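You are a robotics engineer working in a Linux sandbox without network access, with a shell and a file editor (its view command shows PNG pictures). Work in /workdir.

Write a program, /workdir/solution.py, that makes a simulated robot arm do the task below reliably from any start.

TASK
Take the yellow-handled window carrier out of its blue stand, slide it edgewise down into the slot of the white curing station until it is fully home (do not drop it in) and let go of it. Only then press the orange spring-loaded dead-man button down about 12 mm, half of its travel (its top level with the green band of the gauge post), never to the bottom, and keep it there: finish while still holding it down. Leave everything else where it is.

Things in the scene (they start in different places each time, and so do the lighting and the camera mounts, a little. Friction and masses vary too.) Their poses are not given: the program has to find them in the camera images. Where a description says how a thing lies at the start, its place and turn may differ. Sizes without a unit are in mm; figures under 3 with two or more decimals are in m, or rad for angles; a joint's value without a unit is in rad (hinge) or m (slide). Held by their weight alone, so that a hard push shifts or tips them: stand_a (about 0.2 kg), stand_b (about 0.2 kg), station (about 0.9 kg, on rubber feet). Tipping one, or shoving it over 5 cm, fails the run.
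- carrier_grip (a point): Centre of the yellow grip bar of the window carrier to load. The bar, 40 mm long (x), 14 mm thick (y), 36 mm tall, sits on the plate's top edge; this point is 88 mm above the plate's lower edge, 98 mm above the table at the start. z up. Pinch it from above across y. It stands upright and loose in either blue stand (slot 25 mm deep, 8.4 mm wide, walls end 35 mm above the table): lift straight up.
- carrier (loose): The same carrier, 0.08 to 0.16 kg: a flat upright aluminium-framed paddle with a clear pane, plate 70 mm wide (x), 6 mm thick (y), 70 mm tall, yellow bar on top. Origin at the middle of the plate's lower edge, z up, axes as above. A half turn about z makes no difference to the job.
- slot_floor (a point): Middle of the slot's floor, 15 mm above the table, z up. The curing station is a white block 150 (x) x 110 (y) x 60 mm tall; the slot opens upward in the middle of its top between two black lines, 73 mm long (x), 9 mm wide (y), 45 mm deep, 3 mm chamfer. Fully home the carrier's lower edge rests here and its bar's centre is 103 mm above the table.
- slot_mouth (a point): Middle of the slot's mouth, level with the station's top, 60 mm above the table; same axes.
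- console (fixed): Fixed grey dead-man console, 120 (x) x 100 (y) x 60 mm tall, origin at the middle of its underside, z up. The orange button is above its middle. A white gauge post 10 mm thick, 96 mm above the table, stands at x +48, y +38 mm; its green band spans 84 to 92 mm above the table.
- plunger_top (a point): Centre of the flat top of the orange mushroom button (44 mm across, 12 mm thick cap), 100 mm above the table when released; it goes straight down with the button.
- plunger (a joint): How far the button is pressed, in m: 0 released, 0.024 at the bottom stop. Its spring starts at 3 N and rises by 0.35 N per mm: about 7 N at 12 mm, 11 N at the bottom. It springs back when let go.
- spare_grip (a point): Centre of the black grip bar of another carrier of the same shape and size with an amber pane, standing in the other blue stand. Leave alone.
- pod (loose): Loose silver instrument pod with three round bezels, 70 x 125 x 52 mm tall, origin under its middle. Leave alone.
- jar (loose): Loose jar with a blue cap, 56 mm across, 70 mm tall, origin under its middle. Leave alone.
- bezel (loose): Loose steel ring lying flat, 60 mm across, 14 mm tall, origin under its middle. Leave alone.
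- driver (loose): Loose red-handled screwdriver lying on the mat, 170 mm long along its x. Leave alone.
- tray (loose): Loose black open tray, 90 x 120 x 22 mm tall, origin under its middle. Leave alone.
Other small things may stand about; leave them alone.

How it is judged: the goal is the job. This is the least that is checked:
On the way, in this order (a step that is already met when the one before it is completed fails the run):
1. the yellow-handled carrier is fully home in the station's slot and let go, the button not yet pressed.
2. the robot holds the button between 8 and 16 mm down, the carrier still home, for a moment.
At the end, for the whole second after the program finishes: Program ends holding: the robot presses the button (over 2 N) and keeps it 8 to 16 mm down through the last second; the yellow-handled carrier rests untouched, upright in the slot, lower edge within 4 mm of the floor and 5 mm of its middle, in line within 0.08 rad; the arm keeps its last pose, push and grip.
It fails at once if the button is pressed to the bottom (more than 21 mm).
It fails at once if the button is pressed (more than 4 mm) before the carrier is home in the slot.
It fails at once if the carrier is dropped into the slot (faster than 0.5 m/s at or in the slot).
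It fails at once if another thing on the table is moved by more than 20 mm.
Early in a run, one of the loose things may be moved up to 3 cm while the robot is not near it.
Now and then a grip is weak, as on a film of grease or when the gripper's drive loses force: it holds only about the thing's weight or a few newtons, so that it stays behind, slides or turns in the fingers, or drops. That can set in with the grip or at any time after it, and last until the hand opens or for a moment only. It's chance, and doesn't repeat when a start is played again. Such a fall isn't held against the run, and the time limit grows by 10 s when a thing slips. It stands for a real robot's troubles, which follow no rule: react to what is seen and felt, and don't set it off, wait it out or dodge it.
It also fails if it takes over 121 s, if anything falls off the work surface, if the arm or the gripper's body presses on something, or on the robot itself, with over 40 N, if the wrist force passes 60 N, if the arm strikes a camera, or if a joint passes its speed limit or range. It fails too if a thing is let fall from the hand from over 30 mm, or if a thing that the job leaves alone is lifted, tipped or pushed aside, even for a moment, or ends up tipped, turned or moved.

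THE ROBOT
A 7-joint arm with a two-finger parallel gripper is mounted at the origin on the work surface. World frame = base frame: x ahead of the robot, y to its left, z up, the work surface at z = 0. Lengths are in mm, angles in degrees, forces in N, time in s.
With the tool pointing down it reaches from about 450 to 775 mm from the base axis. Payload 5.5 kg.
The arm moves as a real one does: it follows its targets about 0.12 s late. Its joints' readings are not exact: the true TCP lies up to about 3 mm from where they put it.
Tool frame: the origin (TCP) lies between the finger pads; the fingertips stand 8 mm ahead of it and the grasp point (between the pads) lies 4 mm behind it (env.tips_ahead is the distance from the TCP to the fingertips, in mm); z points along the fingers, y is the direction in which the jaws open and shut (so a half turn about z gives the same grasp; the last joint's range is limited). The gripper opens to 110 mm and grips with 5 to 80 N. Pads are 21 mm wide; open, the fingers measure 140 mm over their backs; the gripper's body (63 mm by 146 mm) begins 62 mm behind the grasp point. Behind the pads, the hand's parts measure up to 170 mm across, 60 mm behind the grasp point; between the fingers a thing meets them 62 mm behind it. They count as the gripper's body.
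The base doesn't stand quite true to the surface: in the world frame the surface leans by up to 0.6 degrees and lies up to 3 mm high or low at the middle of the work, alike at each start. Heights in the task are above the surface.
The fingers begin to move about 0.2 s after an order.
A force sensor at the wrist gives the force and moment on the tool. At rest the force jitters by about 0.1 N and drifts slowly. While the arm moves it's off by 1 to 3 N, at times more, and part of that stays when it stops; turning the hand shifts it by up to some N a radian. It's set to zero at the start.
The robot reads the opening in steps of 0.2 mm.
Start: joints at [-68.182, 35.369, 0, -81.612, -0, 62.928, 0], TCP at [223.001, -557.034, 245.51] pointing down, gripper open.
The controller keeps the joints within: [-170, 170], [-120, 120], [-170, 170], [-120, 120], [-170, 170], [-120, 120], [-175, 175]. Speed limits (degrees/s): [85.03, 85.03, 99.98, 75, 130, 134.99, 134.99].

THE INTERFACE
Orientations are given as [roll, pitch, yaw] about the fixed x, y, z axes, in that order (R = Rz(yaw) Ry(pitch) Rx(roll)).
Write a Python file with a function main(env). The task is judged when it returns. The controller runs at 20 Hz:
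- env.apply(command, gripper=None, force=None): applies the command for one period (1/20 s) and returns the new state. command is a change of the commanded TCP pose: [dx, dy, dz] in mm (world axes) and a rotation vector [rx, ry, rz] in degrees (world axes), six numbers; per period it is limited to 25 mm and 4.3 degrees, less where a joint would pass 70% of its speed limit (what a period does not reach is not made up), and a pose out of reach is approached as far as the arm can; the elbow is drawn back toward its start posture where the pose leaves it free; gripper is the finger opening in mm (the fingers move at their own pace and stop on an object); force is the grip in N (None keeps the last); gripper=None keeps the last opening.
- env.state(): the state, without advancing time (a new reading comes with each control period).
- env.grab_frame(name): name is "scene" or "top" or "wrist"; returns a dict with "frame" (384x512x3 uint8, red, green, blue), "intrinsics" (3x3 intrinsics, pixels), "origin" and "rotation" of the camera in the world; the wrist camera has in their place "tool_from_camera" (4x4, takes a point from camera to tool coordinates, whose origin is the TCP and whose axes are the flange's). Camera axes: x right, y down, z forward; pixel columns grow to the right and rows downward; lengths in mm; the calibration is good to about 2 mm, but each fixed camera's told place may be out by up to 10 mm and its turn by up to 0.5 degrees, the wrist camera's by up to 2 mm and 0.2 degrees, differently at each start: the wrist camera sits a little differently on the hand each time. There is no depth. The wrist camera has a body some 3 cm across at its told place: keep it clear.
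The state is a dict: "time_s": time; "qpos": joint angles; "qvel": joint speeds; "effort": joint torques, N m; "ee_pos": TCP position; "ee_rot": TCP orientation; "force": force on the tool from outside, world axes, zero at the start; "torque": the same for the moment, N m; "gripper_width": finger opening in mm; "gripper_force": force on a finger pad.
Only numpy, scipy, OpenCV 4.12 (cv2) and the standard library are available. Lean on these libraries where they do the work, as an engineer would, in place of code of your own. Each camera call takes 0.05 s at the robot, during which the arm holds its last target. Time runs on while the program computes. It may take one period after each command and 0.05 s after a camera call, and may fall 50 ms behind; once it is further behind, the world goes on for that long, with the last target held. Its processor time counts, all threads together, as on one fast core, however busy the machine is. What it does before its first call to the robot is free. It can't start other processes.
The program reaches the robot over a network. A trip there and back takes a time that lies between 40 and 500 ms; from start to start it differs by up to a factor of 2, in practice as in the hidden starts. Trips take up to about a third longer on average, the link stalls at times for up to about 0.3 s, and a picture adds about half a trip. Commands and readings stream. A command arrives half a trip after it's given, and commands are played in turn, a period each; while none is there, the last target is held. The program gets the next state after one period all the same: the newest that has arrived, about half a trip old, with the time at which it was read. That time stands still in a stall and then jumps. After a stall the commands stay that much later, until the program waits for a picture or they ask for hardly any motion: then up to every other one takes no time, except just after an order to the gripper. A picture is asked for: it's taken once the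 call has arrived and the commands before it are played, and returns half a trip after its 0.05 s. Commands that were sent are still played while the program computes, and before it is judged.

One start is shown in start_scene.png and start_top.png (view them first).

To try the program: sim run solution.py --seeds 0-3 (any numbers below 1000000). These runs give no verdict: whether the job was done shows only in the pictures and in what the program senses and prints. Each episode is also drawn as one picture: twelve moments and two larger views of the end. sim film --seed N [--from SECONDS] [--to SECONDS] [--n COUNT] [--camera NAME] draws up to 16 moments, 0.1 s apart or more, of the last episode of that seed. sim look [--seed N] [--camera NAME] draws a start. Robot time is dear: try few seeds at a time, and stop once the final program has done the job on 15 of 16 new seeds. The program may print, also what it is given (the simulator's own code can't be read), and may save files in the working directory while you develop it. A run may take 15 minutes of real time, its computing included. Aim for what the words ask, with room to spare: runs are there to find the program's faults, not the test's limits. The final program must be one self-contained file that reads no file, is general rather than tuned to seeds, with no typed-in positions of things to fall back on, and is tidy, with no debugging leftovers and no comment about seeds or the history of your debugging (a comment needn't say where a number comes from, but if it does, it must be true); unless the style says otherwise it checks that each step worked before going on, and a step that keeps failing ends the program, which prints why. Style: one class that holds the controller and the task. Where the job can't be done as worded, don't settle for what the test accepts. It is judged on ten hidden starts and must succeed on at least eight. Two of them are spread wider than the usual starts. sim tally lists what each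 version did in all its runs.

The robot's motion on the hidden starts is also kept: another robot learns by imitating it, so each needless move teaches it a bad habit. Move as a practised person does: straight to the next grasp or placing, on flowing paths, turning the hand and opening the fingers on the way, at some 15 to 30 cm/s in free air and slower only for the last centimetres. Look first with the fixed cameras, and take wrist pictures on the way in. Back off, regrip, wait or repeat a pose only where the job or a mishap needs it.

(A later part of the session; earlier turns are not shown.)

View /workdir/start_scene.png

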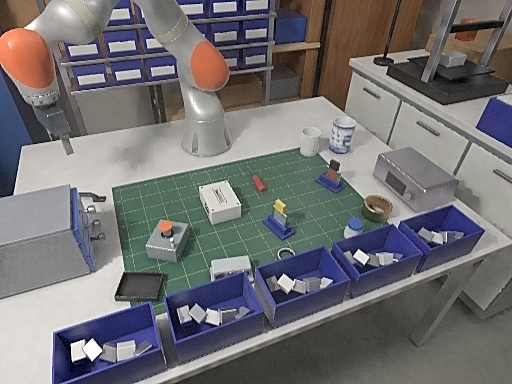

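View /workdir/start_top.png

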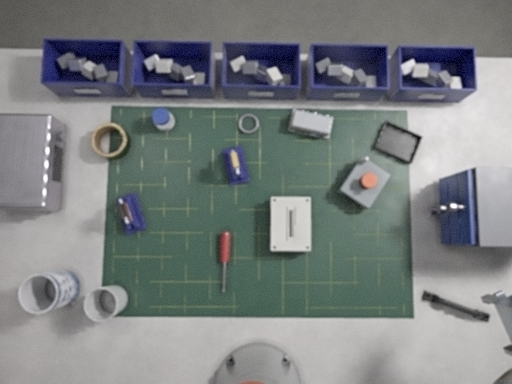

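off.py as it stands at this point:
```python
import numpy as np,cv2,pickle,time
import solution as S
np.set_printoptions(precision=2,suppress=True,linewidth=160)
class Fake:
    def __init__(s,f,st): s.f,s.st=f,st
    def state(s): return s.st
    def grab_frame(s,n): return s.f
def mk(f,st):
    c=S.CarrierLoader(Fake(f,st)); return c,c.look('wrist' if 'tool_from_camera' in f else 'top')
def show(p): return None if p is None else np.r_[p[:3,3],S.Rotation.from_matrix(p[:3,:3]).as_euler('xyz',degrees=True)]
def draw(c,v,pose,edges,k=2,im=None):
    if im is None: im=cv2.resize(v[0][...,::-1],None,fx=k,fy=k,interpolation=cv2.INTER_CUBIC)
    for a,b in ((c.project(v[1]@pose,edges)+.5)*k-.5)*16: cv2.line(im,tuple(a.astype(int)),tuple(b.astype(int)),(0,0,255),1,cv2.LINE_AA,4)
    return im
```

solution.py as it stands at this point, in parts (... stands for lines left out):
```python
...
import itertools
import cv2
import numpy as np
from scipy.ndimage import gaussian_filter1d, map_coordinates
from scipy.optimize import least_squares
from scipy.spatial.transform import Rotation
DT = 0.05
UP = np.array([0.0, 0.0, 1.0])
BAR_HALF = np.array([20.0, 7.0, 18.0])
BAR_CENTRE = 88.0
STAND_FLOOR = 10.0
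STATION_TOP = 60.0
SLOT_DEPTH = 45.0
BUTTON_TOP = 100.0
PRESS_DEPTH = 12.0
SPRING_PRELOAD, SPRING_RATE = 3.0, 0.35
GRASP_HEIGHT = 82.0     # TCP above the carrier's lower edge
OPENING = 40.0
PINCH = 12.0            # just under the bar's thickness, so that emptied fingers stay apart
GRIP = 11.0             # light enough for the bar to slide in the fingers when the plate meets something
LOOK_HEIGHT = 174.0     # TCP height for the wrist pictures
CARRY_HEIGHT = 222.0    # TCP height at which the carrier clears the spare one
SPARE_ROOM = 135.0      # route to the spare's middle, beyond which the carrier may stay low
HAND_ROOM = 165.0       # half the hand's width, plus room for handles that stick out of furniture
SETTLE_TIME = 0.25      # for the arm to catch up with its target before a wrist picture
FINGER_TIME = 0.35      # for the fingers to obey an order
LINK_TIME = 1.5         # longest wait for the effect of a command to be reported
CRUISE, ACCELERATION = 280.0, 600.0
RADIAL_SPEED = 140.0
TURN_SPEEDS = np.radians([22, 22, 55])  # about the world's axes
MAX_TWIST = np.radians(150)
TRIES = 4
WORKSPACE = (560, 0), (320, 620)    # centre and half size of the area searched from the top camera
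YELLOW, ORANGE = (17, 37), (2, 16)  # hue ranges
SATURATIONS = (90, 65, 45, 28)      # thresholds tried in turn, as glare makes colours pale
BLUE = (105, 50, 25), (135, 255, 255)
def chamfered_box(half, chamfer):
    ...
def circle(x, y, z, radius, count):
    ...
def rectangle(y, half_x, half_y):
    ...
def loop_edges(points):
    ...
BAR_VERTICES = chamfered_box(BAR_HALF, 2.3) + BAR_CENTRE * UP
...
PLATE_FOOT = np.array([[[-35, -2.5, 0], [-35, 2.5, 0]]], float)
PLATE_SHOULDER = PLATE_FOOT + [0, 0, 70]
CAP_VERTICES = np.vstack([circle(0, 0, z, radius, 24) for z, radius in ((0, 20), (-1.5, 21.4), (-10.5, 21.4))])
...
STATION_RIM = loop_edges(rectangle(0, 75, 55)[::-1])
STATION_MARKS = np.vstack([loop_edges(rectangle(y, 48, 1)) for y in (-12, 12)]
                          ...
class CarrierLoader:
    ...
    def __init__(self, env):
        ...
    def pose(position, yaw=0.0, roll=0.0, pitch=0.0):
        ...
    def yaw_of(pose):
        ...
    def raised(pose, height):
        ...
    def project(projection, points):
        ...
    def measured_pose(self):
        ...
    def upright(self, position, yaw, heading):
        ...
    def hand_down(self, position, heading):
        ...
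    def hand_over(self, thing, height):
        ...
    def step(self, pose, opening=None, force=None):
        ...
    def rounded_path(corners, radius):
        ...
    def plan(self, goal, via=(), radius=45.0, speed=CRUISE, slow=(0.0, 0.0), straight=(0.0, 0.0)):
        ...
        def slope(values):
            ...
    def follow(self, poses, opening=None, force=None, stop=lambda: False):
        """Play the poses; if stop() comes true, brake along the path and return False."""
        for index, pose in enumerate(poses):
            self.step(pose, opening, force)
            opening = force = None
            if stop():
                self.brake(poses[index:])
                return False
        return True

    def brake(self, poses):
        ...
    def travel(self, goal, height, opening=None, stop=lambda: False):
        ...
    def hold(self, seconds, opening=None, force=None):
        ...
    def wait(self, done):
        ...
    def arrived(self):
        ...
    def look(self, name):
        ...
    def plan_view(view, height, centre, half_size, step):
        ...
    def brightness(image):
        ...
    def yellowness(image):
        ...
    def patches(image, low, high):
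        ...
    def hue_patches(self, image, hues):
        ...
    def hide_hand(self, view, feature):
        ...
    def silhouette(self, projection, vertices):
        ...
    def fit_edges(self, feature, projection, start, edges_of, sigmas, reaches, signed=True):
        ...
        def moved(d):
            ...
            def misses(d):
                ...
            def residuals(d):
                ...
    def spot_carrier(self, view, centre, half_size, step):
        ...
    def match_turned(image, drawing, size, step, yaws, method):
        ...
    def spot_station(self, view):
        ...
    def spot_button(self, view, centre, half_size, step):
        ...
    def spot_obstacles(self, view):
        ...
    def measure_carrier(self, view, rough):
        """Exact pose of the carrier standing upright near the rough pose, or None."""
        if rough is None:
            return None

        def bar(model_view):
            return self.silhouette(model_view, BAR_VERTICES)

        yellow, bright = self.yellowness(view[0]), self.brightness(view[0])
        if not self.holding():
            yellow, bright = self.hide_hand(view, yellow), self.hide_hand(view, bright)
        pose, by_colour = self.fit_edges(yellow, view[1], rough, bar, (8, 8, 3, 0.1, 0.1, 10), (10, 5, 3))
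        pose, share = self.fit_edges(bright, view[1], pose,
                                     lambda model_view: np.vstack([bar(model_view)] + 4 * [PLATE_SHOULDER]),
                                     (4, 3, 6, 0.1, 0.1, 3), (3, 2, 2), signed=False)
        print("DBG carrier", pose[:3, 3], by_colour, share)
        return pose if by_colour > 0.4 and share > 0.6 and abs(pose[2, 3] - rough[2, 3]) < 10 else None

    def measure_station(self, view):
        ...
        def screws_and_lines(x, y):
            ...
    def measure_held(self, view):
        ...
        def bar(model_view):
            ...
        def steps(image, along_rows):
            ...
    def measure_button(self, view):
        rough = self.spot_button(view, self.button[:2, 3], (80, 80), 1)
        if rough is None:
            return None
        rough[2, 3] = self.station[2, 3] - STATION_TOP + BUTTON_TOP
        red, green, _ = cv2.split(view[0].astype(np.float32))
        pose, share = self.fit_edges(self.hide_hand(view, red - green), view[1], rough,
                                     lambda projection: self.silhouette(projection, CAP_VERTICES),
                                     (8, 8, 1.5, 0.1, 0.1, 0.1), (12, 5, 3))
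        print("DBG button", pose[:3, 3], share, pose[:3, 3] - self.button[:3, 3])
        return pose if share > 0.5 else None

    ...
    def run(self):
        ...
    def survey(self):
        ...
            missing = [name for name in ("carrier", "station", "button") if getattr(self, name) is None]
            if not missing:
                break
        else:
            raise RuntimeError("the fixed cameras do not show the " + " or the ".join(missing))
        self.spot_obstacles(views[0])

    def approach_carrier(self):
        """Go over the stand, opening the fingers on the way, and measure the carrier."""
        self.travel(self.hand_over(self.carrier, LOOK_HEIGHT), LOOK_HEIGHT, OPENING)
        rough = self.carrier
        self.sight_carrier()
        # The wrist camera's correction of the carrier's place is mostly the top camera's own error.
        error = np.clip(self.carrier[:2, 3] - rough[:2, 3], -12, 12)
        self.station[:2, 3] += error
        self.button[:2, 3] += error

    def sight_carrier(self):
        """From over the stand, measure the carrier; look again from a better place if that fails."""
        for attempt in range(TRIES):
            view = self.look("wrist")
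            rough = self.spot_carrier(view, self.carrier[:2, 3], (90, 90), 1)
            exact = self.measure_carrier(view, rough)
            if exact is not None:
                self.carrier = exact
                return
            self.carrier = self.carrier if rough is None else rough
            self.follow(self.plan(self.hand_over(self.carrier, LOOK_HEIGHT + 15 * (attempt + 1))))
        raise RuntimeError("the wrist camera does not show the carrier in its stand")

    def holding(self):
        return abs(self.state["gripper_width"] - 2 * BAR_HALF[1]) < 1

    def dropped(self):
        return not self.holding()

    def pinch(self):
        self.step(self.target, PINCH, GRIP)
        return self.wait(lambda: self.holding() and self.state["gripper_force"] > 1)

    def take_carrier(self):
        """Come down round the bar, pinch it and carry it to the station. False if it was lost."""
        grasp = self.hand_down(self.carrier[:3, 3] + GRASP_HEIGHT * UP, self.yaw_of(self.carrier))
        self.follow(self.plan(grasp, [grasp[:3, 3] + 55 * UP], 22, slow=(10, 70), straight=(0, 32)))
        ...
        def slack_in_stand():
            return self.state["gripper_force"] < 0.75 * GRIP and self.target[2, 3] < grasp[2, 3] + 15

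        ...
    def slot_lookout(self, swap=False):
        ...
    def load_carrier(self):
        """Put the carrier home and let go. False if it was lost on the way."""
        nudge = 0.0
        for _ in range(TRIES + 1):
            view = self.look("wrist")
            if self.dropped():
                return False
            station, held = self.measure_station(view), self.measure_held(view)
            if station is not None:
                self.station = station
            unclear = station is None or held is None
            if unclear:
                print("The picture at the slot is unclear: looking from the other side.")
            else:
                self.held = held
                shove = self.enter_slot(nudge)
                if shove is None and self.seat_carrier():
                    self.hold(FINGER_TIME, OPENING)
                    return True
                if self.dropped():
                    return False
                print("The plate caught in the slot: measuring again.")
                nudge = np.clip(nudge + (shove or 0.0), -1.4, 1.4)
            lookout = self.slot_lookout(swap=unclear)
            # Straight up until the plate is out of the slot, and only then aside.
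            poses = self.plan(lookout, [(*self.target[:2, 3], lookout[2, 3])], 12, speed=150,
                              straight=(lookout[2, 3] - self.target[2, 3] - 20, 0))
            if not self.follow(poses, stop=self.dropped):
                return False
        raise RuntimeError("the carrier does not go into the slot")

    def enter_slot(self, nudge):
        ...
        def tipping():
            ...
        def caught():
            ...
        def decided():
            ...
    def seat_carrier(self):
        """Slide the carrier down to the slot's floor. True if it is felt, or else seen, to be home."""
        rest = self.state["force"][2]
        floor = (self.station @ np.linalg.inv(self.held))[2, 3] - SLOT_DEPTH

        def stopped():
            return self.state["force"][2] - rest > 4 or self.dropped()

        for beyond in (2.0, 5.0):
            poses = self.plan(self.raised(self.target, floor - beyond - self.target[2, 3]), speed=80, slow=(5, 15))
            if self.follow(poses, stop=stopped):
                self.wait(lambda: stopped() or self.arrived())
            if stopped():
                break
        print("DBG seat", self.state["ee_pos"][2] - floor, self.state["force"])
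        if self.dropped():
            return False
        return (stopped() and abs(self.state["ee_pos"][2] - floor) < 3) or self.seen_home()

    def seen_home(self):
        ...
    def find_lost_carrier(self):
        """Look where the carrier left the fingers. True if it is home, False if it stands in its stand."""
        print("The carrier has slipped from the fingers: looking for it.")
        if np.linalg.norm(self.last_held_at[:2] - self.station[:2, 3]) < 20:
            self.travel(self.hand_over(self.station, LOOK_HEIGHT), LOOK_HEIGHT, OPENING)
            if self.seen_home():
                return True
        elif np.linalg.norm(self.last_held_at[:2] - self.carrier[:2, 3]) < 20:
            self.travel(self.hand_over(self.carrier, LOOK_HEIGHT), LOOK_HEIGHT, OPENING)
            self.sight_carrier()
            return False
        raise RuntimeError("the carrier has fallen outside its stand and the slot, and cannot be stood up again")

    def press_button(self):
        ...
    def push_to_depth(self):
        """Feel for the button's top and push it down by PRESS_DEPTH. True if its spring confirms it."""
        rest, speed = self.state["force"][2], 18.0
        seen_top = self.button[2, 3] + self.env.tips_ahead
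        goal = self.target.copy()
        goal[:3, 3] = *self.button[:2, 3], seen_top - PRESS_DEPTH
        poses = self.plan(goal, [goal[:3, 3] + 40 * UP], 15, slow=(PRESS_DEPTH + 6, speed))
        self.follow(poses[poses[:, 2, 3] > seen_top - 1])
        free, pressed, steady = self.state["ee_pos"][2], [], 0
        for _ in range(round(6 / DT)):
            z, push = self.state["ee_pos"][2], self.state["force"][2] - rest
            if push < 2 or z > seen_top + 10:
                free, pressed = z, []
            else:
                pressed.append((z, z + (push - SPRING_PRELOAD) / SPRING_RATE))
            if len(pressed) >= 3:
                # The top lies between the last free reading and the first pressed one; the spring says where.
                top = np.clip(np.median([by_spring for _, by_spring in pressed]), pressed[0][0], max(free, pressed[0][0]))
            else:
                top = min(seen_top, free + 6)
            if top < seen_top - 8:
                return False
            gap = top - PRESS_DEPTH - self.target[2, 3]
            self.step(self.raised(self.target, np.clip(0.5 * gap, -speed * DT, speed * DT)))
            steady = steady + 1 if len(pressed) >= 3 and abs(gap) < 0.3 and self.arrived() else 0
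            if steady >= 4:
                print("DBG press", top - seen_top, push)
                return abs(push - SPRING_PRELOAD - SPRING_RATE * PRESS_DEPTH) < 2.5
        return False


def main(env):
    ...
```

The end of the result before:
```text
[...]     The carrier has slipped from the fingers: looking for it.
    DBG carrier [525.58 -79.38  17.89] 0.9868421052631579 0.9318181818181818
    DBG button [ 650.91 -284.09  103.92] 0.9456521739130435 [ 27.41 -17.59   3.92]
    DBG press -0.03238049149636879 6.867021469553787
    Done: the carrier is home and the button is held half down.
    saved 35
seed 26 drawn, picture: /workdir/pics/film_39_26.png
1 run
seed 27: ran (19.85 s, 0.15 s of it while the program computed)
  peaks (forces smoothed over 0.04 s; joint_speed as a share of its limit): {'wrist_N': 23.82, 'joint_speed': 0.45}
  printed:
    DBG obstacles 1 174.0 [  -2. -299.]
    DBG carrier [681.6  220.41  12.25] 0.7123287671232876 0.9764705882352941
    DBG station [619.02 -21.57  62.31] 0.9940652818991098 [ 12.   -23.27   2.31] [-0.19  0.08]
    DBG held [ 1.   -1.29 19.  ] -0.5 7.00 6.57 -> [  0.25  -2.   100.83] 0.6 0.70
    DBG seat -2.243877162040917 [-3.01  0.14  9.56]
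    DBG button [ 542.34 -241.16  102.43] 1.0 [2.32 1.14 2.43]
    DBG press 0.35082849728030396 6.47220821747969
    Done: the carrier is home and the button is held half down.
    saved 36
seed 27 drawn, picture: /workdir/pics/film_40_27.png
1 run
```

```bash
cd /workdir; python3 - <<'E'
from off import *
pics,log=pickle.load(open('data/r35.pkl','rb'))
k=[i for i,l in enumerate(log) if l[1]==18][0]
for i in range(k-4,k+42):
    p,g,f,s=log[i]; print(i,'%.2f'%s['time_s'],p,s['ee_pos'],s['force'],'%.1f %.1f'%(s['gripper_width'],s['gripper_force']),g if g is not None else '',f or '')
Fake.apply=lambda s,*a: s.st
ims=[]
for j in (1,3):
    c,v=mk(*pics[j][:2]); r=c.spot_carrier(v,v[2][:2,3],(90,90),1) if j==1 else c.pose((526.4,-80.6,18),c.yaw_of(v[2])); q=c.measure_carrier(v,r)
    ims.append(draw(c,v,q,np.vstack([c.silhouette(v[1]@q,S.BAR_VERTICES),S.PLATE_SHOULDER]),2))
cv2.imwrite('m.png',np.hstack(ims))
E
```

View /workdir/m.png

```text
190 11.42 [526.85 -81.22 136.22] [526.82 -81.21 142.56] [-0.21 -0.45 -1.28] 14.0 11.0  
191 11.47 [526.85 -81.22 135.57] [526.82 -81.21 141.91] [-0.02 -0.22 -1.25] 14.0 11.0  
192 11.52 [526.85 -81.22 134.93] [526.83 -81.21 141.26] [-0.32  0.08 -1.03] 14.0 11.0  
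193 11.57 [526.85 -81.22 134.4 ] [526.83 -81.22 140.61] [-0.09  0.01 -0.71] 14.0 11.0  
194 11.61 [526.85 -81.22 134.4 ] [526.82 -81.21 140.06] [-0.34  0.34 -0.92] 14.0 11.0 18 
195 11.66 [526.85 -81.22 134.4 ] [526.83 -81.21 139.42] [-0.09  0.22 -0.8 ] 14.0 11.0  
196 11.70 [526.85 -81.22 134.4 ] [526.83 -81.21 138.87] [ 0.15  0.36 -1.2 ] 14.0 11.0  
197 11.75 [526.85 -81.22 134.4 ] [526.83 -81.21 138.22] [ 0.14  0.22 -1.12] 14.0 11.0  
198 11.80 [526.85 -81.22 134.4 ] [526.83 -81.21 137.57] [-0.14  0.29 -1.15] 14.0 11.0  
199 11.85 [526.85 -81.22 134.4 ] [526.83 -81.21 136.93] [-0.12  0.38 -0.94] 14.0 11.0 12.0 
200 11.86 [526.85 -81.22 133.1 ] [526.83 -81.22 136.81] [-0.21  0.19 -0.84] 14.0 11.0  
201 11.86 [526.85 -81.22 130.88] [526.83 -81.22 136.81] [-0.21  0.19 -0.84] 14.0 11.0  
202 11.86 [526.85 -81.22 127.62] [526.83 -81.22 136.81] [-0.21  0.19 -0.84] 14.0 11.0  
203 12.01 [526.85 -81.22 123.74] [526.82 -81.21 134.95] [ 0.16  0.3  -1.24] 14.0 11.0  
204 12.06 [526.85 -81.22 119.74] [526.81 -81.21 134.61] [-0.26 -0.08 -1.77] 14.0 11.0  
205 12.17 [526.85 -81.22 115.74] [526.82 -81.21 134.39] [-0.04  0.34  0.02] 15.0 0.0  
206 12.19 [526.85 -81.22 113.74] [526.84 -81.23 134.4 ] [ 0.11  0.33 -0.19] 16.2 0.0  
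207 12.24 [526.85 -81.22 115.03] [526.85 -81.21 134.4 ] [-0.25  0.23 -0.13] 17.4 0.0 40.0 
208 12.29 [526.85 -81.22 117.28] [526.86 -81.21 134.4 ] [-0.02  0.35 -0.2 ] 17.9 0.0  
209 12.33 [526.85 -81.22 120.99] [526.85 -81.22 134.39] [-0.09  0.42 -0.02] 17.9 0.0  
210 12.38 [526.85 -81.22 126.24] [526.85 -81.22 134.39] [-0.18  0.09 -0.26] 17.9 0.0  
211 12.45 [526.85 -81.22 132.99] [526.89 -81.22 134.12] [-0.07  0.14  0.88] 17.9 0.0  
212 12.52 [526.84 -81.2  141.02] [526.93 -81.23 132.64] [0.32 0.05 1.01] 17.9 0.0  
213 12.57 [526.82 -81.17 149.39] [527.01 -81.26 130.58] [-3.3  -1.83 39.73] 14.3 20.5  
214 12.61 [526.79 -81.12 157.11] [527.6  -81.58 129.22] [-10.72  -4.18  65.02] 13.1 34.4  
215 12.66 [526.74 -81.05 163.39] [527.62 -81.45 125.41] [ 0.29  0.01 21.89] 13.6 11.0  
216 12.71 [526.68 -80.95 168.16] [527.62 -81.36 121.55] [ 0.03 -0.6  22.67] 13.8 11.0  
217 12.75 [526.62 -80.85 171.36] [527.54 -81.34 118.66] [ 0.38 -0.3  22.09] 14.0 11.0  
218 12.80 [526.54 -80.73 173.16] [527.42 -81.35 116.55] [ 0.65 -0.56 21.21] 14.0 11.0  
219 12.86 [526.45 -80.58 173.85] [527.33 -81.35 116.48] [ 1.46 -1.24  0.2 ] 14.0 11.0  
220 12.91 [526.42 -80.54 174.04] [526.84 -81.23 117.78] [-0.5   0.3  -3.54] 14.0 11.0  
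221 12.94 [526.42 -80.54 174.04] [526.72 -81.2  119.67] [-0.81  0.51 -1.83] 16.9 0.0  
222 12.99 [526.42 -80.54 174.04] [526.71 -81.19 123.92] [-0.18  0.52 -1.59] 29.8 0.0  
223 13.06 [526.42 -80.54 174.04] [526.75 -81.18 131.89] [ 0.64  0.09 -0.68] 37.5 0.0  
224 13.11 [526.42 -80.54 174.04] [526.84 -81.21 139.22] [ 0.78 -0.05 -0.22] 39.2 0.0  
225 13.14 [526.42 -80.54 174.04] [526.9  -81.18 144.38] [0.89 0.7  0.  ] 39.4 0.0  
226 13.92 [526.44 -80.56 172.75] [526.42 -80.56 174.03] [ 0.05  0.05 -0.29] 39.9 0.0 0 
227 13.97 [526.65 -80.83 170.53] [526.42 -80.54 174.03] [-0.01  0.18 -0.16] 39.9 0.0  
228 14.02 [527.64 -82.07 167.25] [526.42 -80.54 174.03] [-0.05  0.54 -0.29] 39.9 0.0  
229 14.07 [530.04 -85.13 163.96] [526.42 -80.54 174.03] [ 0.06  0.3  -0.18] 39.9 0.0  
230 14.12 [533.76 -89.96 161.63] [526.43 -80.54 174.04] [-0.02  0.3  -0.33] 39.9 0.0  
231 14.19 [538.48 -96.25 160.36] [526.42 -80.54 174.03] [ 0.1   0.2  -0.11] 39.9 0.0  
232 14.24 [ 543.78 -103.57  160.  ] [526.42 -80.54 174.03] [ 0.08  0.24 -0.29] 39.9 0.0  
233 14.28 [ 549.29 -111.48  160.  ] [526.47 -80.55 173.96] [0.16 0.38 0.55] 39.9 0.0  
234 14.29 [ 554.74 -119.6   160.  ] [526.47 -80.55 173.85] [0.12 0.36 0.03] 39.9 0.0  
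235 14.34 [ 560.08 -127.88  160.  ] [526.49 -80.55 173.22] [0.07 0.5  0.1 ] 39.9 0.0  
DBG carrier [538.68 218.41   7.7 ] 0.9069767441860465 0.8888888888888888
DBG carrier [525.47 -79.35  18.03] 0.9866666666666667 0.9204545454545454
```

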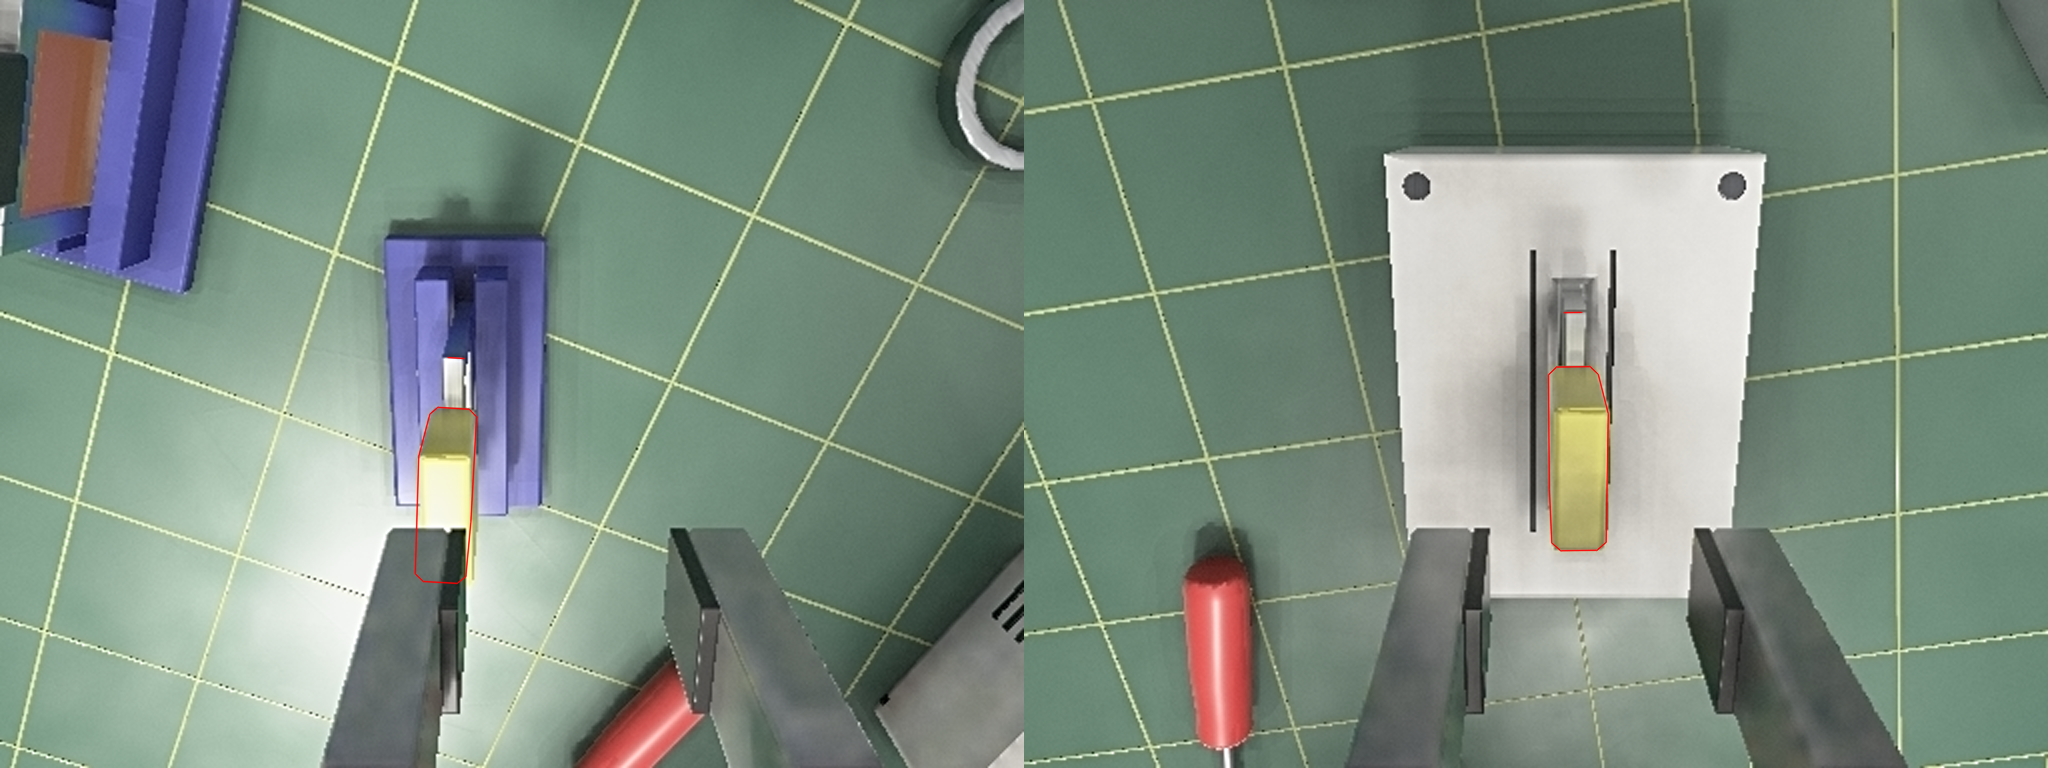

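```bash
cd /workdir; python3 - <<'E'
import re
s=open('solution.py').read()
def between(a,b,new):
    global s
    i=s.index(a); j=s.index(b,i); s=s[:i]+new+s[j:]
def rep(a,b):
    global s
    assert a in s,a
    s=s.replace(a,b)
s=''.join(l for l in s.splitlines(True) if 'DBG' not in l and 'rival =' not in l)
between("    def approach_carrier","    def holding",'''    def approach_carrier(self):
        """Go over the stand, narrowing the fingers on the way, and measure the carrier."""
        rough, goal = self.carrier, self.stand_lookout()
        self.follow(self.plan(goal, [(*goal[:2, 3], max(self.target[2, 3], LOOK_HEIGHT))], 220), OPENING)
        self.sight_carrier()
        # The wrist camera's correction of the carrier's place is mostly the fixed camera's own error.
        error = np.clip(self.carrier[:2, 3] - rough[:2, 3], -12, 12)
        self.station[:2, 3] += error
        self.button[:2, 3] += error

    def stand_lookout(self):
        """Tool pose over the carrier, drawn in a little so that the fingers do not hide its bar."""
        return self.hand_over(self.carrier, LOOK_HEIGHT) @ self.pose((16, 0, 0))

    def sight_carrier(self):
        """From over the stand, measure the carrier; look again from another angle if that fails."""
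        for attempt in range(TRIES):
            if attempt:
                self.follow(self.plan(self.stand_lookout() @ self.pose((0, 30 * (-1) ** attempt, -20 * attempt))))
            view = self.look("wrist")
            rough = self.spot_carrier(view, self.carrier[:2, 3], (90, 90), 1)
            if rough is None:
                continue
            for yaw in (self.yaw_of(rough), self.yaw_of(view[2])):
                exact = self.measure_carrier(view, self.pose(rough[:3, 3], yaw))
                if exact is not None:
                    self.carrier = exact
                    return
            self.carrier = rough
        raise RuntimeError("the wrist camera does not show the carrier upright in its stand")

''')
rep('''        if rough is None:
            return None

        def bar(''','''        def bar(''')
rep('''        self.step(self.target, PINCH, GRIP)
        return self.wait(lambda: self.holding() and self.state["gripper_force"] > 1)
''','''        self.step(self.target, PINCH, GRIP)
        self.wait(lambda: self.holding() and self.firm())
        self.hold(2 * DT)
        return self.holding()
''')
rep('''                return False
            self.hold(2 * DT)
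''','''                return False
''')
rep('''self.state["gripper_force"] < 0.75 * GRIP and''','''not self.firm() and''')
rep('''    def pinch(self):''','''    def firm(self):
        return self.state["gripper_force"] > 0.75 * GRIP

    def pinch(self):''')
rep('''            self.travel(self.hand_over(self.station, LOOK_HEIGHT), LOOK_HEIGHT, OPENING)
''','''            self.hold(FINGER_TIME, OPENING)
            self.travel(self.hand_over(self.station, LOOK_HEIGHT), LOOK_HEIGHT)
''')
rep("self.travel(self.hand_over(self.carrier, LOOK_HEIGHT), LOOK_HEIGHT, OPENING)","self.travel(self.stand_lookout(), LOOK_HEIGHT, OPENING)")
rep('''        return (stopped() and abs(self.state["ee_pos"][2] - floor) < 3) or''','''        return (stopped() and abs(self.state["ee_pos"][2] - floor) < 3.5) or''')
rep('''                return abs(push - SPRING''','''                print(f"The button is {top - z:.1f} mm down and pushes back with {push:.1f} N.")
                return abs(push - SPRING''')
open('solution.py','w').write(s)
E
cat solution.py; awk 'length>120' solution.py
```

```text
"""Load the yellow-handled carrier into the curing station, then hold the dead-man button half down.

The top camera finds the things roughly; a wrist picture on the way in to each gives its exact
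place; the wrist force confirms the slot's mouth, its floor and the button's travel.

Lengths are in mm, forces in N. A pose is a 4x4 matrix. A view is (image, 3x4 projection, pose of
the tool when the picture was taken). The carrier's origin is the middle of its plate's lower edge,
the station's the middle of the slot's mouth, the button's the middle of its top.
"""
import itertools

import cv2
import numpy as np
from scipy.ndimage import gaussian_filter1d, map_coordinates
from scipy.optimize import least_squares
from scipy.spatial.transform import Rotation

DT = 0.05
UP = np.array([0.0, 0.0, 1.0])

BAR_HALF = np.array([20.0, 7.0, 18.0])
BAR_CENTRE = 88.0
STAND_FLOOR = 10.0
STATION_TOP = 60.0
SLOT_DEPTH = 45.0
BUTTON_TOP = 100.0
PRESS_DEPTH = 12.0
SPRING_PRELOAD, SPRING_RATE = 3.0, 0.35

GRASP_HEIGHT = 82.0     # TCP above the carrier's lower edge
OPENING = 40.0
PINCH = 12.0            # just under the bar's thickness, so that emptied fingers stay apart
GRIP = 11.0             # light enough for the bar to slide in the fingers when the plate meets something
LOOK_HEIGHT = 174.0     # TCP height for the wrist pictures
CARRY_HEIGHT = 222.0    # TCP height at which the carrier clears the spare one
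SPARE_ROOM = 135.0      # route to the spare's middle, beyond which the carrier may stay low
HAND_ROOM = 165.0       # half the hand's width, plus room for handles that stick out of furniture
SETTLE_TIME = 0.25      # for the arm to catch up with its target before a wrist picture
FINGER_TIME = 0.35      # for the fingers to obey an order
LINK_TIME = 1.5         # longest wait for the effect of a command to be reported
CRUISE, ACCELERATION = 280.0, 600.0
RADIAL_SPEED = 140.0
TURN_SPEEDS = np.radians([22, 22, 55])  # about the world's axes
MAX_TWIST = np.radians(150)
TRIES = 4

WORKSPACE = (560, 0), (320, 620)    # centre and half size of the area searched from the top camera
YELLOW, ORANGE = (17, 37), (2, 16)  # hue ranges
SATURATIONS = (90, 65, 45, 28)      # thresholds tried in turn, as glare makes colours pale
BLUE = (105, 50, 25), (135, 255, 255)


def chamfered_box(half, chamfer):
    signs = np.array(list(itertools.product((-1, 1), repeat=3)))
    return np.vstack([signs * (half - chamfer * (1 - axis)) for axis in np.eye(3)])


def circle(x, y, z, radius, count):
    angles = np.arange(count) * 2 * np.pi / count
    return np.c_[x + radius * np.cos(angles), y + radius * np.sin(angles), np.full(count, z)]


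def rectangle(y, half_x, half_y):
    return np.array([[half_x, half_y, 0], [-half_x, half_y, 0], [-half_x, -half_y, 0], [half_x, -half_y, 0]]) + [0.0, y, 0]


def loop_edges(points):
    return np.stack([points, np.roll(points, -1, axis=0)], axis=1)


BAR_VERTICES = chamfered_box(BAR_HALF, 2.3) + BAR_CENTRE * UP
# Short edges across the carrier's -x end, which is the one turned to the wrist camera.
PLATE_FOOT = np.array([[[-35, -2.5, 0], [-35, 2.5, 0]]], float)
PLATE_SHOULDER = PLATE_FOOT + [0, 0, 70]
CAP_VERTICES = np.vstack([circle(0, 0, z, radius, 24) for z, radius in ((0, 20), (-1.5, 21.4), (-10.5, 21.4))])
# The station's top: its rim, the two black lines and the four screws.
STATION_RIM = loop_edges(rectangle(0, 75, 55)[::-1])
STATION_MARKS = np.vstack([loop_edges(rectangle(y, 48, 1)) for y in (-12, 12)]
                          + [loop_edges(circle(x, y, 0, 4, 12)) for x in (-66, 66) for y in (-46, 46)])


class CarrierLoader:
    """The controller and the task. A step that keeps failing raises RuntimeError."""

    def __init__(self, env):
        self.env = env
        self.state = env.state()
        self.target = self.measured_pose()
        self.carrier = self.station = self.button = None    # poses in the world
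        self.carry_height = CARRY_HEIGHT
        self.press_heading = None                           # set if the hand's slim side must face furniture
        self.last_held_at = None
        self.held = None                                    # the carrier's pose in the tool frame

    # ---------------------------------------------------------------- geometry

    @staticmethod
    def pose(position, yaw=0.0, roll=0.0, pitch=0.0):
        matrix = np.eye(4)
        matrix[:3, :3] = Rotation.from_euler("xyz", [roll, pitch, yaw]).as_matrix()
        matrix[:3, 3] = position
        return matrix

    @staticmethod
    def yaw_of(pose):
        return np.arctan2(pose[1, 0], pose[0, 0])

    @staticmethod
    def raised(pose, height):
        pose = pose.copy()
        pose[2, 3] += height
        return pose

    @staticmethod
    def project(projection, points):
        pixels = points @ projection[:, :3].T + projection[:, 3]
        return pixels[..., :2] / pixels[..., 2:]

    def measured_pose(self):
        roll, pitch, yaw = np.radians(self.state["ee_rot"])
        return self.pose(self.state["ee_pos"], yaw, roll, pitch)

    def upright(self, position, yaw, heading):
        """Upright pose in line with yaw: the half turn whose x axis is nearer to the heading."""
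        return self.pose(position, heading + (yaw - heading + np.pi / 2) % np.pi - np.pi / 2)

    def hand_down(self, position, heading):
        """Downward tool pose with its x axis as near to the heading as the last joint allows."""
        inward = np.arctan2(-position[1], -position[0])
        twist = np.clip((heading - inward + np.pi) % (2 * np.pi) - np.pi, -MAX_TWIST, MAX_TWIST)
        return self.pose(position, inward + twist, np.pi)

    def hand_over(self, thing, height):
        """Downward tool pose over a thing and in line with it, with the last joint near mid-range."""
        x, y = thing[:2, 3]
        return self.upright((x, y, height), self.yaw_of(thing), np.arctan2(-y, -x)) @ self.pose((0, 0, 0), roll=np.pi)

    # ------------------------------------------------------------------ motion

    def step(self, pose, opening=None, force=None):
        turn = Rotation.from_matrix(pose[:3, :3] @ self.target[:3, :3].T).as_rotvec(degrees=True)
        self.state = self.env.apply(np.r_[pose[:3, 3] - self.target[:3, 3], turn], opening, force)
        self.target = pose
        if self.holding():
            self.last_held_at = self.state["ee_pos"]

    @staticmethod
    def rounded_path(corners, radius):
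        """Dense path past the corners, which swings round the base and cuts each corner."""
        scale = np.hypot(*corners[0][:2])
        polar = [np.array([np.hypot(x, y), np.arctan2(y, x) * scale, z]) for x, y, z in corners]
        points = [polar[0]]
        u = np.linspace(0, 1, 25)[:, None]
        for before, corner, after in zip(polar, polar[1:], polar[2:]):
            ends = []
            for other in (before, after):
                most = 0.95 if other is polar[0] or other is polar[-1] else 0.5
                ends.append(corner + (other - corner) * min(most, radius / (np.linalg.norm(other - corner) + 1e-9)))
            points.extend((1 - u) ** 2 * ends[0] + 2 * u * (1 - u) * corner + u ** 2 * ends[1])
        points = np.array(points + [polar[-1]])
        along = np.r_[0, np.cumsum(np.linalg.norm(np.diff(points, axis=0), axis=1) + 1e-9)]
        even = np.linspace(0, along[-1], max(int(along[-1]), 20))
        r, arc, z = (np.interp(even, along, column) for column in points.T)
        return np.c_[r * np.cos(arc / scale), r * np.sin(arc / scale), z]

    def plan(self, goal, via=(), radius=45.0, speed=CRUISE, slow=(0.0, 0.0), straight=(0.0, 0.0)):
        """Tool poses, one per period, from the present target to the goal.

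        slow is the length and the speed of the last stretch; straight are the lengths of the first
        and the last stretch over which the hand does not turn.
        """
        path = self.rounded_path([self.target[:3, 3], *via, goal[:3, 3]], radius)
        along = np.r_[0, np.cumsum(np.linalg.norm(np.diff(path, axis=0), axis=1) + 1e-6)]
        turn = Rotation.from_matrix(goal[:3, :3] @ self.target[:3, :3].T).as_rotvec()
        first, last = np.clip(straight, 0, 0.7 * along[-1])
        u = np.clip((along - first) / (along[-1] - first - last), 0, 1)
        turned = u * u * (3 - 2 * u)

        def slope(values):
            return np.gradient(values, along, axis=0)

        limit = np.minimum.reduce([
            np.where(along > along[-1] - slow[0], slow[1], speed),
            RADIAL_SPEED / (np.abs(slope(np.hypot(path[:, 0], path[:, 1]))) + 1e-9),
            1 / (np.linalg.norm(turn / TURN_SPEEDS) * slope(turned) + 1e-9),
            np.sqrt(1.5 * ACCELERATION / (np.linalg.norm(slope(slope(path)), axis=1) + 1e-9))])
        limit[[0, -1]] = 0
        gain = 2 * ACCELERATION * along
        rising = np.minimum.accumulate(limit ** 2 - gain) + gain
        falling = np.minimum.accumulate((limit ** 2 + gain)[::-1])[::-1] - gain
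        velocity = np.sqrt(np.maximum(np.minimum(rising, falling), 1e-12))
        times = np.r_[0, np.cumsum(2 * np.diff(along) / (velocity[1:] + velocity[:-1]))]
        ticks = np.interp(np.arange(-1, times[-1] / DT + 3) * DT, times, along)
        ticks = np.convolve(ticks, np.ones(3) / 3, "valid")[1:]
        poses = np.tile(np.eye(4), (len(ticks), 1, 1))
        poses[:, :3, 3] = np.transpose([np.interp(ticks, along, column) for column in path.T])
        poses[:, :3, :3] = (Rotation.from_rotvec(np.outer(np.interp(ticks, along, turned), turn)).as_matrix()
                            @ self.target[:3, :3])
        return poses

    def follow(self, poses, opening=None, force=None, stop=lambda: False):
        """Play the poses; if stop() comes true, brake along the path and return False."""
        for index, pose in enumerate(poses):
            self.step(pose, opening, force)
            opening = force = None
            if stop():
                self.brake(poses[index:])
                return False
        return True

    def brake(self, poses):
        if len(poses) < 2:
            return
        speed = np.linalg.norm(poses[1, :3, 3] - poses[0, :3, 3]) / DT
        for place in np.cumsum(np.linspace(1, 0, 2 + int(speed / (2 * ACCELERATION * DT)))[1:-1]):
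            index = min(int(place), len(poses) - 2)
            pose = poses[index].copy()
            pose[:3, 3] += min(place - index, 1) * (poses[index + 1, :3, 3] - pose[:3, 3])
            self.step(pose)

    def travel(self, goal, height, opening=None, stop=lambda: False):
        """Rise, cross at the given TCP height and come down to the goal, in one flowing move."""
        via = [(*pose[:2, 3], height) for pose in (self.target, goal) if pose[2, 3] < height - 5]
        climb = height - self.target[2, 3] - 35
        return self.follow(self.plan(goal, via, straight=(climb, 0)), opening, stop=stop)

    def hold(self, seconds, opening=None, force=None):
        self.follow([self.target] * round(seconds / DT), opening, force)

    def wait(self, done):
        for _ in range(round(LINK_TIME / DT)):
            if done():
                return True
            self.step(self.target)
        return done()

    def arrived(self):
        return np.linalg.norm(self.state["ee_pos"] - self.target[:3, 3]) < 0.6

    # ------------------------------------------------------------------ vision

    def look(self, name):
        if name == "wrist":
            self.hold(SETTLE_TIME)
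        shot = self.env.grab_frame(name)
        self.state = self.env.state()
        if name == "wrist":
            self.wait(lambda: np.abs(self.state["qvel"]).max() < 0.5)
            self.target = self.measured_pose()
            camera = self.target @ shot["tool_from_camera"]
        else:
            roll, pitch, yaw = np.radians(shot["rotation"])
            camera = self.pose(shot["origin"], yaw, roll, pitch)
        return shot["frame"], shot["intrinsics"] @ np.linalg.inv(camera)[:3], self.measured_pose()

    @staticmethod
    def plan_view(view, height, centre, half_size, step):
        """The picture resampled on a level plane, and the map from its pixels to world points."""
        to_world = np.array([[step, 0, centre[0] - half_size[0]], [0, step, centre[1] - half_size[1]],
                             [0, 0, height], [0, 0, 1]])
        size = tuple(int(2 * half / step) for half in half_size)
        image = cv2.warpPerspective(view[0], view[1] @ to_world, size,
                                    flags=cv2.INTER_LINEAR | cv2.WARP_INVERSE_MAP)
        return image, lambda pixel: to_world[:3] @ [*pixel, 1]

    @staticmethod
    def brightness(image):
        return cv2.cvtColor(image, cv2.COLOR_RGB2GRAY).astype(np.float32)

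    @staticmethod
    def yellowness(image):
        red, green, blue = cv2.split(image.astype(np.float32))
        return np.maximum(np.minimum(red, green) - blue, 0)

    @staticmethod
    def patches(image, low, high):
        """Outlines of the patches within an HSV range, thin lines left out."""
        mask = cv2.inRange(cv2.cvtColor(cv2.GaussianBlur(image, (3, 3), 0), cv2.COLOR_RGB2HSV), low, high)
        mask = cv2.morphologyEx(mask, cv2.MORPH_OPEN, np.ones((3, 3), np.uint8))
        mask = cv2.morphologyEx(mask, cv2.MORPH_CLOSE, np.ones((3, 3), np.uint8))
        contours, _ = cv2.findContours(mask, cv2.RETR_EXTERNAL, cv2.CHAIN_APPROX_NONE)
        return [contour for contour in contours if cv2.contourArea(contour) > 15]

    def hue_patches(self, image, hues):
        return [patch for saturation in SATURATIONS
                for patch in self.patches(image, (hues[0], saturation, 70), (hues[1], 255, 255))]

    def hide_hand(self, view, feature):
        """The feature image, blank where the fingers and what they hold stand in the wrist camera's way."""
        feature = feature.astype(np.float32)
        inner = self.state["gripper_width"] / 2
        boxes = [(view[2], ((-11, 11), (side * inner, side * (inner + 15)), (-50, 8))) for side in (-1, 1)]
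        if self.holding():
            boxes += [(view[2] @ self.held, ((-36, 36), (-5, 5), (0, 70))),
                      (view[2] @ self.held, ((-21, 21), (-9, 9), (70, 106)))]
        for frame, spans in boxes:
            corners = self.project(view[1] @ frame, np.array(list(itertools.product(*spans))))
            cv2.fillConvexPoly(feature, cv2.convexHull(corners.astype(np.int32)), float("nan"))
        return feature

    def silhouette(self, projection, vertices):
        """Directed edges round a convex body as the camera sees it."""
        ring = cv2.convexHull(self.project(projection, vertices).astype(np.float32), returnPoints=False)[:, 0]
        return loop_edges(vertices[ring])

    def fit_edges(self, feature, projection, start, edges_of, sigmas, reaches, signed=True):
        """Refine a pose until the model's edges lie where the feature image falls off (or steps).

        edges_of(projection) gives directed model edges; sigmas say how far (mm, degrees, in the
        model's axes) the pose may be from start; reaches are the search ranges in pixels, one per
< truncated lines 311-470 >
... Try shifts and turns about the pads, scoring the edges of the carrier's near end.
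        grid = np.meshgrid(np.arange(-2, 2.1, 0.5), np.arange(-12, 32.1), np.arange(-18, 18.1, 0.5), indexing="ij")
        shift_x, shift_z, turn = (axis.ravel() for axis in grid)
        shifts = np.c_[shift_x, np.full_like(turn, centred[1, 3] - self.held[1, 3]), shift_z]
        turns = Rotation.from_euler("y", turn[:, None], degrees=True).as_matrix()
        score = -0.1 * shift_x ** 2 - 0.5 * np.tanh(np.abs(shift_z) / 5) - 0.8 * np.tanh((turn / 3) ** 2)
        across, sideways = np.abs(steps(bright, True)), np.abs(steps(bright, False))
        bar_side = np.maximum(-steps(yellow, False), 0)
        cues = [((-35, 0, 0), across, 2), ((-35, 0, 70), across, 2),
                ((-20, 0, 72.3), np.maximum(steps(yellow, True), 0), 2),
                ((-19, 0, 105), cv2.dilate(across, np.ones((5, 1))), 1.5),
                ((-35, 3, 5), sideways, 0.7), ((-35, 3, 15), sideways, 0.5),
                ((-17.7, 7, 80), bar_side, 0.5), ((-17.7, 7, 101), bar_side, 1)]
        for point, image, weight in cues:
            pixels = self.project(projection, turns @ (self.held[:3] @ [*point, 1]) + shifts)
            strength = map_coordinates(image, pixels.T[::-1], order=1)
            score += weight * strength / (strength + 3)
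        best = np.argmax(score)
        start = self.pose(shifts[best], pitch=np.radians(turn[best])) @ self.held
        pose, share = self.fit_edges(bright, projection, start,
                                     lambda model_view: np.vstack([bar(model_view)] + 6 * [PLATE_FOOT, PLATE_SHOULDER]),
                                     (2, 2, 0.6, 0.1, 1, 0.1), (2, 2), signed=False)
        return pose if score[best] > 4.5 and share > 0.5 else None

    def measure_button(self, view):
        rough = self.spot_button(view, self.button[:2, 3], (80, 80), 1)
        if rough is None:
            return None
        rough[2, 3] = self.station[2, 3] - STATION_TOP + BUTTON_TOP
        red, green, _ = cv2.split(view[0].astype(np.float32))
        pose, share = self.fit_edges(self.hide_hand(view, red - green), view[1], rough,
                                     lambda projection: self.silhouette(projection, CAP_VERTICES),
                                     (8, 8, 1.5, 0.1, 0.1, 0.1), (12, 5, 3))
        return pose if share > 0.5 else None

    # -------------------------------------------------------------------- task

    def run(self):
        self.survey()
        self.approach_carrier()
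        for _ in range(TRIES):
            if (self.take_carrier() and self.load_carrier()) or self.find_lost_carrier():
                break
        else:
            raise RuntimeError("the carrier could not be brought home")
        self.press_button()

    def survey(self):
        """Find the three things roughly in the top camera, or failing that in the scene camera."""
        views = []
        for camera in ("top", "scene", "top", "scene"):
            views.append(self.look(camera))
            if self.carrier is None:
                self.carrier = self.spot_carrier(views[-1], *WORKSPACE, 2)
            if self.station is None:
                self.station = self.spot_station(views[-1])
            if self.button is None:
                self.button = self.spot_button(views[-1], *WORKSPACE, 2)
            missing = [name for name in ("carrier", "station", "button") if getattr(self, name) is None]
            if not missing:
                break
        else:
            raise RuntimeError("the fixed cameras do not show the " + " or the ".join(missing))
        self.spot_obstacles(views[0])

    def approach_carrier(self):
        """Go over the stand, narrowing the fingers on the way, and measure the carrier."""
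        rough, goal = self.carrier, self.stand_lookout()
        self.follow(self.plan(goal, [(*goal[:2, 3], max(self.target[2, 3], LOOK_HEIGHT))], 220), OPENING)
        self.sight_carrier()
        # The wrist camera's correction of the carrier's place is mostly the fixed camera's own error.
        error = np.clip(self.carrier[:2, 3] - rough[:2, 3], -12, 12)
        self.station[:2, 3] += error
        self.button[:2, 3] += error

    def stand_lookout(self):
        """Tool pose over the carrier, drawn in a little so that the fingers do not hide its bar."""
        return self.hand_over(self.carrier, LOOK_HEIGHT) @ self.pose((16, 0, 0))

    def sight_carrier(self):
        """From over the stand, measure the carrier; look again from another angle if that fails."""
        for attempt in range(TRIES):
            if attempt:
                self.follow(self.plan(self.stand_lookout() @ self.pose((0, 30 * (-1) ** attempt, -20 * attempt))))
            view = self.look("wrist")
            rough = self.spot_carrier(view, self.carrier[:2, 3], (90, 90), 1)
            if rough is None:
                continue
            for yaw in (self.yaw_of(rough), self.yaw_of(view[2])):
                exact = self.measure_carrier(view, self.pose(rough[:3, 3], yaw))
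                if exact is not None:
                    self.carrier = exact
                    return
            self.carrier = rough
        raise RuntimeError("the wrist camera does not show the carrier upright in its stand")

    def holding(self):
        return abs(self.state["gripper_width"] - 2 * BAR_HALF[1]) < 1

    def dropped(self):
        return not self.holding()

    def firm(self):
        return self.state["gripper_force"] > 0.75 * GRIP

    def pinch(self):
        self.step(self.target, PINCH, GRIP)
        self.wait(lambda: self.holding() and self.firm())
        self.hold(2 * DT)
        return self.holding()

    def take_carrier(self):
        """Come down round the bar, pinch it and carry it to the station. False if it was lost."""
        grasp = self.hand_down(self.carrier[:3, 3] + GRASP_HEIGHT * UP, self.yaw_of(self.carrier))
        self.follow(self.plan(grasp, [grasp[:3, 3] + 55 * UP], 22, slow=(10, 70), straight=(0, 32)))
        self.held, self.last_held_at = self.pose((0, 0, GRASP_HEIGHT), roll=np.pi), grasp[:3, 3]

        def slack_in_stand():
            return not self.firm() and self.target[2, 3] < grasp[2, 3] + 15

        for _ in range(TRIES):
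            if not self.pinch():
                return False
            if self.travel(self.slot_lookout(), self.carry_height, stop=lambda: self.dropped() or slack_in_stand()):
                return True
            if self.dropped():
                return False
            print("The grip has gone weak: gripping again.")
            self.follow(self.plan(grasp))
            self.step(self.target, OPENING)
            self.wait(self.dropped)
        raise RuntimeError("the grip stays weak")

    def slot_lookout(self, swap=False):
        """Tool pose a little short of the slot, from which the plate is seen against plain white."""
        over = self.hand_over(self.station, LOOK_HEIGHT + max(self.held[2, 3] - GRASP_HEIGHT, 0))
        beside = over[:3, 1] @ (self.target[:3, 3] - over[:3, 3])
        return over @ self.pose((0, np.copysign(26, -beside if swap else beside), 0))

    def load_carrier(self):
        """Put the carrier home and let go. False if it was lost on the way."""
        nudge = 0.0
        for _ in range(TRIES + 1):
            view = self.look("wrist")
            if self.dropped():
                return False
            station, held = self.measure_station(view), self.measure_held(view)
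            if station is not None:
                self.station = station
            unclear = station is None or held is None
            if unclear:
                print("The picture at the slot is unclear: looking from the other side.")
            else:
                self.held = held
                shove = self.enter_slot(nudge)
                if shove is None and self.seat_carrier():
                    self.hold(FINGER_TIME, OPENING)
                    return True
                if self.dropped():
                    return False
                print("The plate caught in the slot: measuring again.")
                nudge = np.clip(nudge + (shove or 0.0), -1.4, 1.4)
            lookout = self.slot_lookout(swap=unclear)
            # Straight up until the plate is out of the slot, and only then aside.
            poses = self.plan(lookout, [(*self.target[:2, 3], lookout[2, 3])], 12, speed=150,
                              straight=(lookout[2, 3] - self.target[2, 3] - 20, 0))
            if not self.follow(poses, stop=self.dropped):
                return False
        raise RuntimeError("the carrier does not go into the slot")

    def enter_slot(self, nudge):
        """Creep in past the chamfer. Returns None once in, else how far along the slot to aim next."""
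        rest_force, rest_torque = self.state["force"], self.state["torque"]
        mouth = self.station @ self.pose((nudge, 0, 0)) @ np.linalg.inv(self.held)
        over = self.raised(mouth, np.clip(0.5 * (self.target[2, 3] - mouth[2, 3]), 8, 16))

        def tipping():
            """Moment about the tool's y axis, in N m, as from a push on one corner of the plate."""
            return (self.state["torque"] - rest_torque) @ mouth[:3, 1]

        def caught():
            push = self.state["force"][2] - rest_force[2]
            return self.state["ee_pos"][2] < mouth[2, 3] + 4 and (push > 4 or (push > 2 and abs(tipping()) > 0.08))

        def decided():
            return caught() or self.dropped() or self.state["ee_pos"][2] < mouth[2, 3] - 4.5

        poses = self.plan(self.raised(mouth, -12), [over[:3, 3]], 9, speed=120, slow=(13, 13), straight=(0, 18))
        if self.follow(poses, stop=decided):
            self.wait(decided)
        if decided() and not caught() and not self.dropped():
            return None
        return 0.7 * np.sign(tipping())

    def seat_carrier(self):
        """Slide the carrier down to the slot's floor. True if it is felt, or else seen, to be home."""
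        rest = self.state["force"][2]
        floor = (self.station @ np.linalg.inv(self.held))[2, 3] - SLOT_DEPTH

        def stopped():
            return self.state["force"][2] - rest > 4 or self.dropped()

        for beyond in (2.0, 5.0):
            poses = self.plan(self.raised(self.target, floor - beyond - self.target[2, 3]), speed=80, slow=(5, 15))
            if self.follow(poses, stop=stopped):
                self.wait(lambda: stopped() or self.arrived())
            if stopped():
                break
        if self.dropped():
            return False
        return (stopped() and abs(self.state["ee_pos"][2] - floor) < 3.5) or self.seen_home()

    def seen_home(self):
        home = self.raised(self.station, -SLOT_DEPTH)
        seen = self.measure_carrier(self.look("wrist"), home)
        return seen is not None and np.linalg.norm(seen[:3, 3] - home[:3, 3]) < 5

    def find_lost_carrier(self):
        """Look where the carrier left the fingers. True if it is home, False if it stands in its stand."""
        print("The carrier has slipped from the fingers: looking for it.")
        if np.linalg.norm(self.last_held_at[:2] - self.station[:2, 3]) < 20:
            self.hold(FINGER_TIME, OPENING)
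            self.travel(self.hand_over(self.station, LOOK_HEIGHT), LOOK_HEIGHT)
            if self.seen_home():
                return True
        elif np.linalg.norm(self.last_held_at[:2] - self.carrier[:2, 3]) < 20:
            self.travel(self.stand_lookout(), LOOK_HEIGHT, OPENING)
            self.sight_carrier()
            return False
        raise RuntimeError("the carrier has fallen outside its stand and the slot, and cannot be stood up again")

    def press_button(self):
        """Go over to the button, closing the fingers on the way, and hold it half down."""
        height = BUTTON_TOP + 60
        heading = self.yaw_of(self.target) if self.press_heading is None else self.press_heading
        goal = self.hand_down((*self.button[:2, 3], height), heading)
        poses = self.plan(goal, [(*self.target[:2, 3], height)], 28, straight=(60, 0))
        clear = np.argmax(poses[:, 2, 3] > height - 10)
        self.follow(poses[:clear])
        self.follow(poses[clear:], 0)
        for _ in range(TRIES):
            button = self.measure_button(self.look("wrist"))
            if button is not None:
                self.button = button
                if self.push_to_depth():
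                    return
            height += 15
            self.follow(self.plan(self.raised(self.target, height - self.target[2, 3])))
        raise RuntimeError("the button could not be pressed")

    def push_to_depth(self):
        """Feel for the button's top and push it down by PRESS_DEPTH. True if its spring confirms it."""
        rest, speed = self.state["force"][2], 18.0
        seen_top = self.button[2, 3] + self.env.tips_ahead
        goal = self.target.copy()
        goal[:3, 3] = *self.button[:2, 3], seen_top - PRESS_DEPTH
        poses = self.plan(goal, [goal[:3, 3] + 40 * UP], 15, slow=(PRESS_DEPTH + 6, speed))
        self.follow(poses[poses[:, 2, 3] > seen_top - 1])
        free, pressed, steady = self.state["ee_pos"][2], [], 0
        for _ in range(round(6 / DT)):
            z, push = self.state["ee_pos"][2], self.state["force"][2] - rest
            if push < 2 or z > seen_top + 10:
                free, pressed = z, []
            else:
                pressed.append((z, z + (push - SPRING_PRELOAD) / SPRING_RATE))
            if len(pressed) >= 3:
                # The top lies between the last free reading and the first pressed one; the spring says where.
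                top = np.clip(np.median([by_spring for _, by_spring in pressed]), pressed[0][0], max(free, pressed[0][0]))
            else:
                top = min(seen_top, free + 6)
            if top < seen_top - 8:
                return False
            gap = top - PRESS_DEPTH - self.target[2, 3]
            self.step(self.raised(self.target, np.clip(0.5 * gap, -speed * DT, speed * DT)))
            steady = steady + 1 if len(pressed) >= 3 and abs(gap) < 0.3 and self.arrived() else 0
            if steady >= 4:
                print(f"The button is {top - z:.1f} mm down and pushes back with {push:.1f} N.")
                return abs(push - SPRING_PRELOAD - SPRING_RATE * PRESS_DEPTH) < 2.5
        return False


def main(env):
    try:
        CarrierLoader(env).run()
        print("Done: the carrier is home and the button is held half down.")
    except RuntimeError as failure:
        print("Stopped:", failure)
    return np.array([[half_x, half_y, 0], [-half_x, half_y, 0], [-half_x, -half_y, 0], [half_x, -half_y, 0]]) + [0.0, y, 0]
            return 1.0 * (from_screw < 4) - 0.5 * (abs(from_screw - 6.5) < 1.5) + 0.15 * ((x < 48) & (abs(y - 12) < 1.5))
                top = np.clip(np.median([by_spring for _, by_spring in pressed]), pressed[0][0], max(free, pressed[0][0]))
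```

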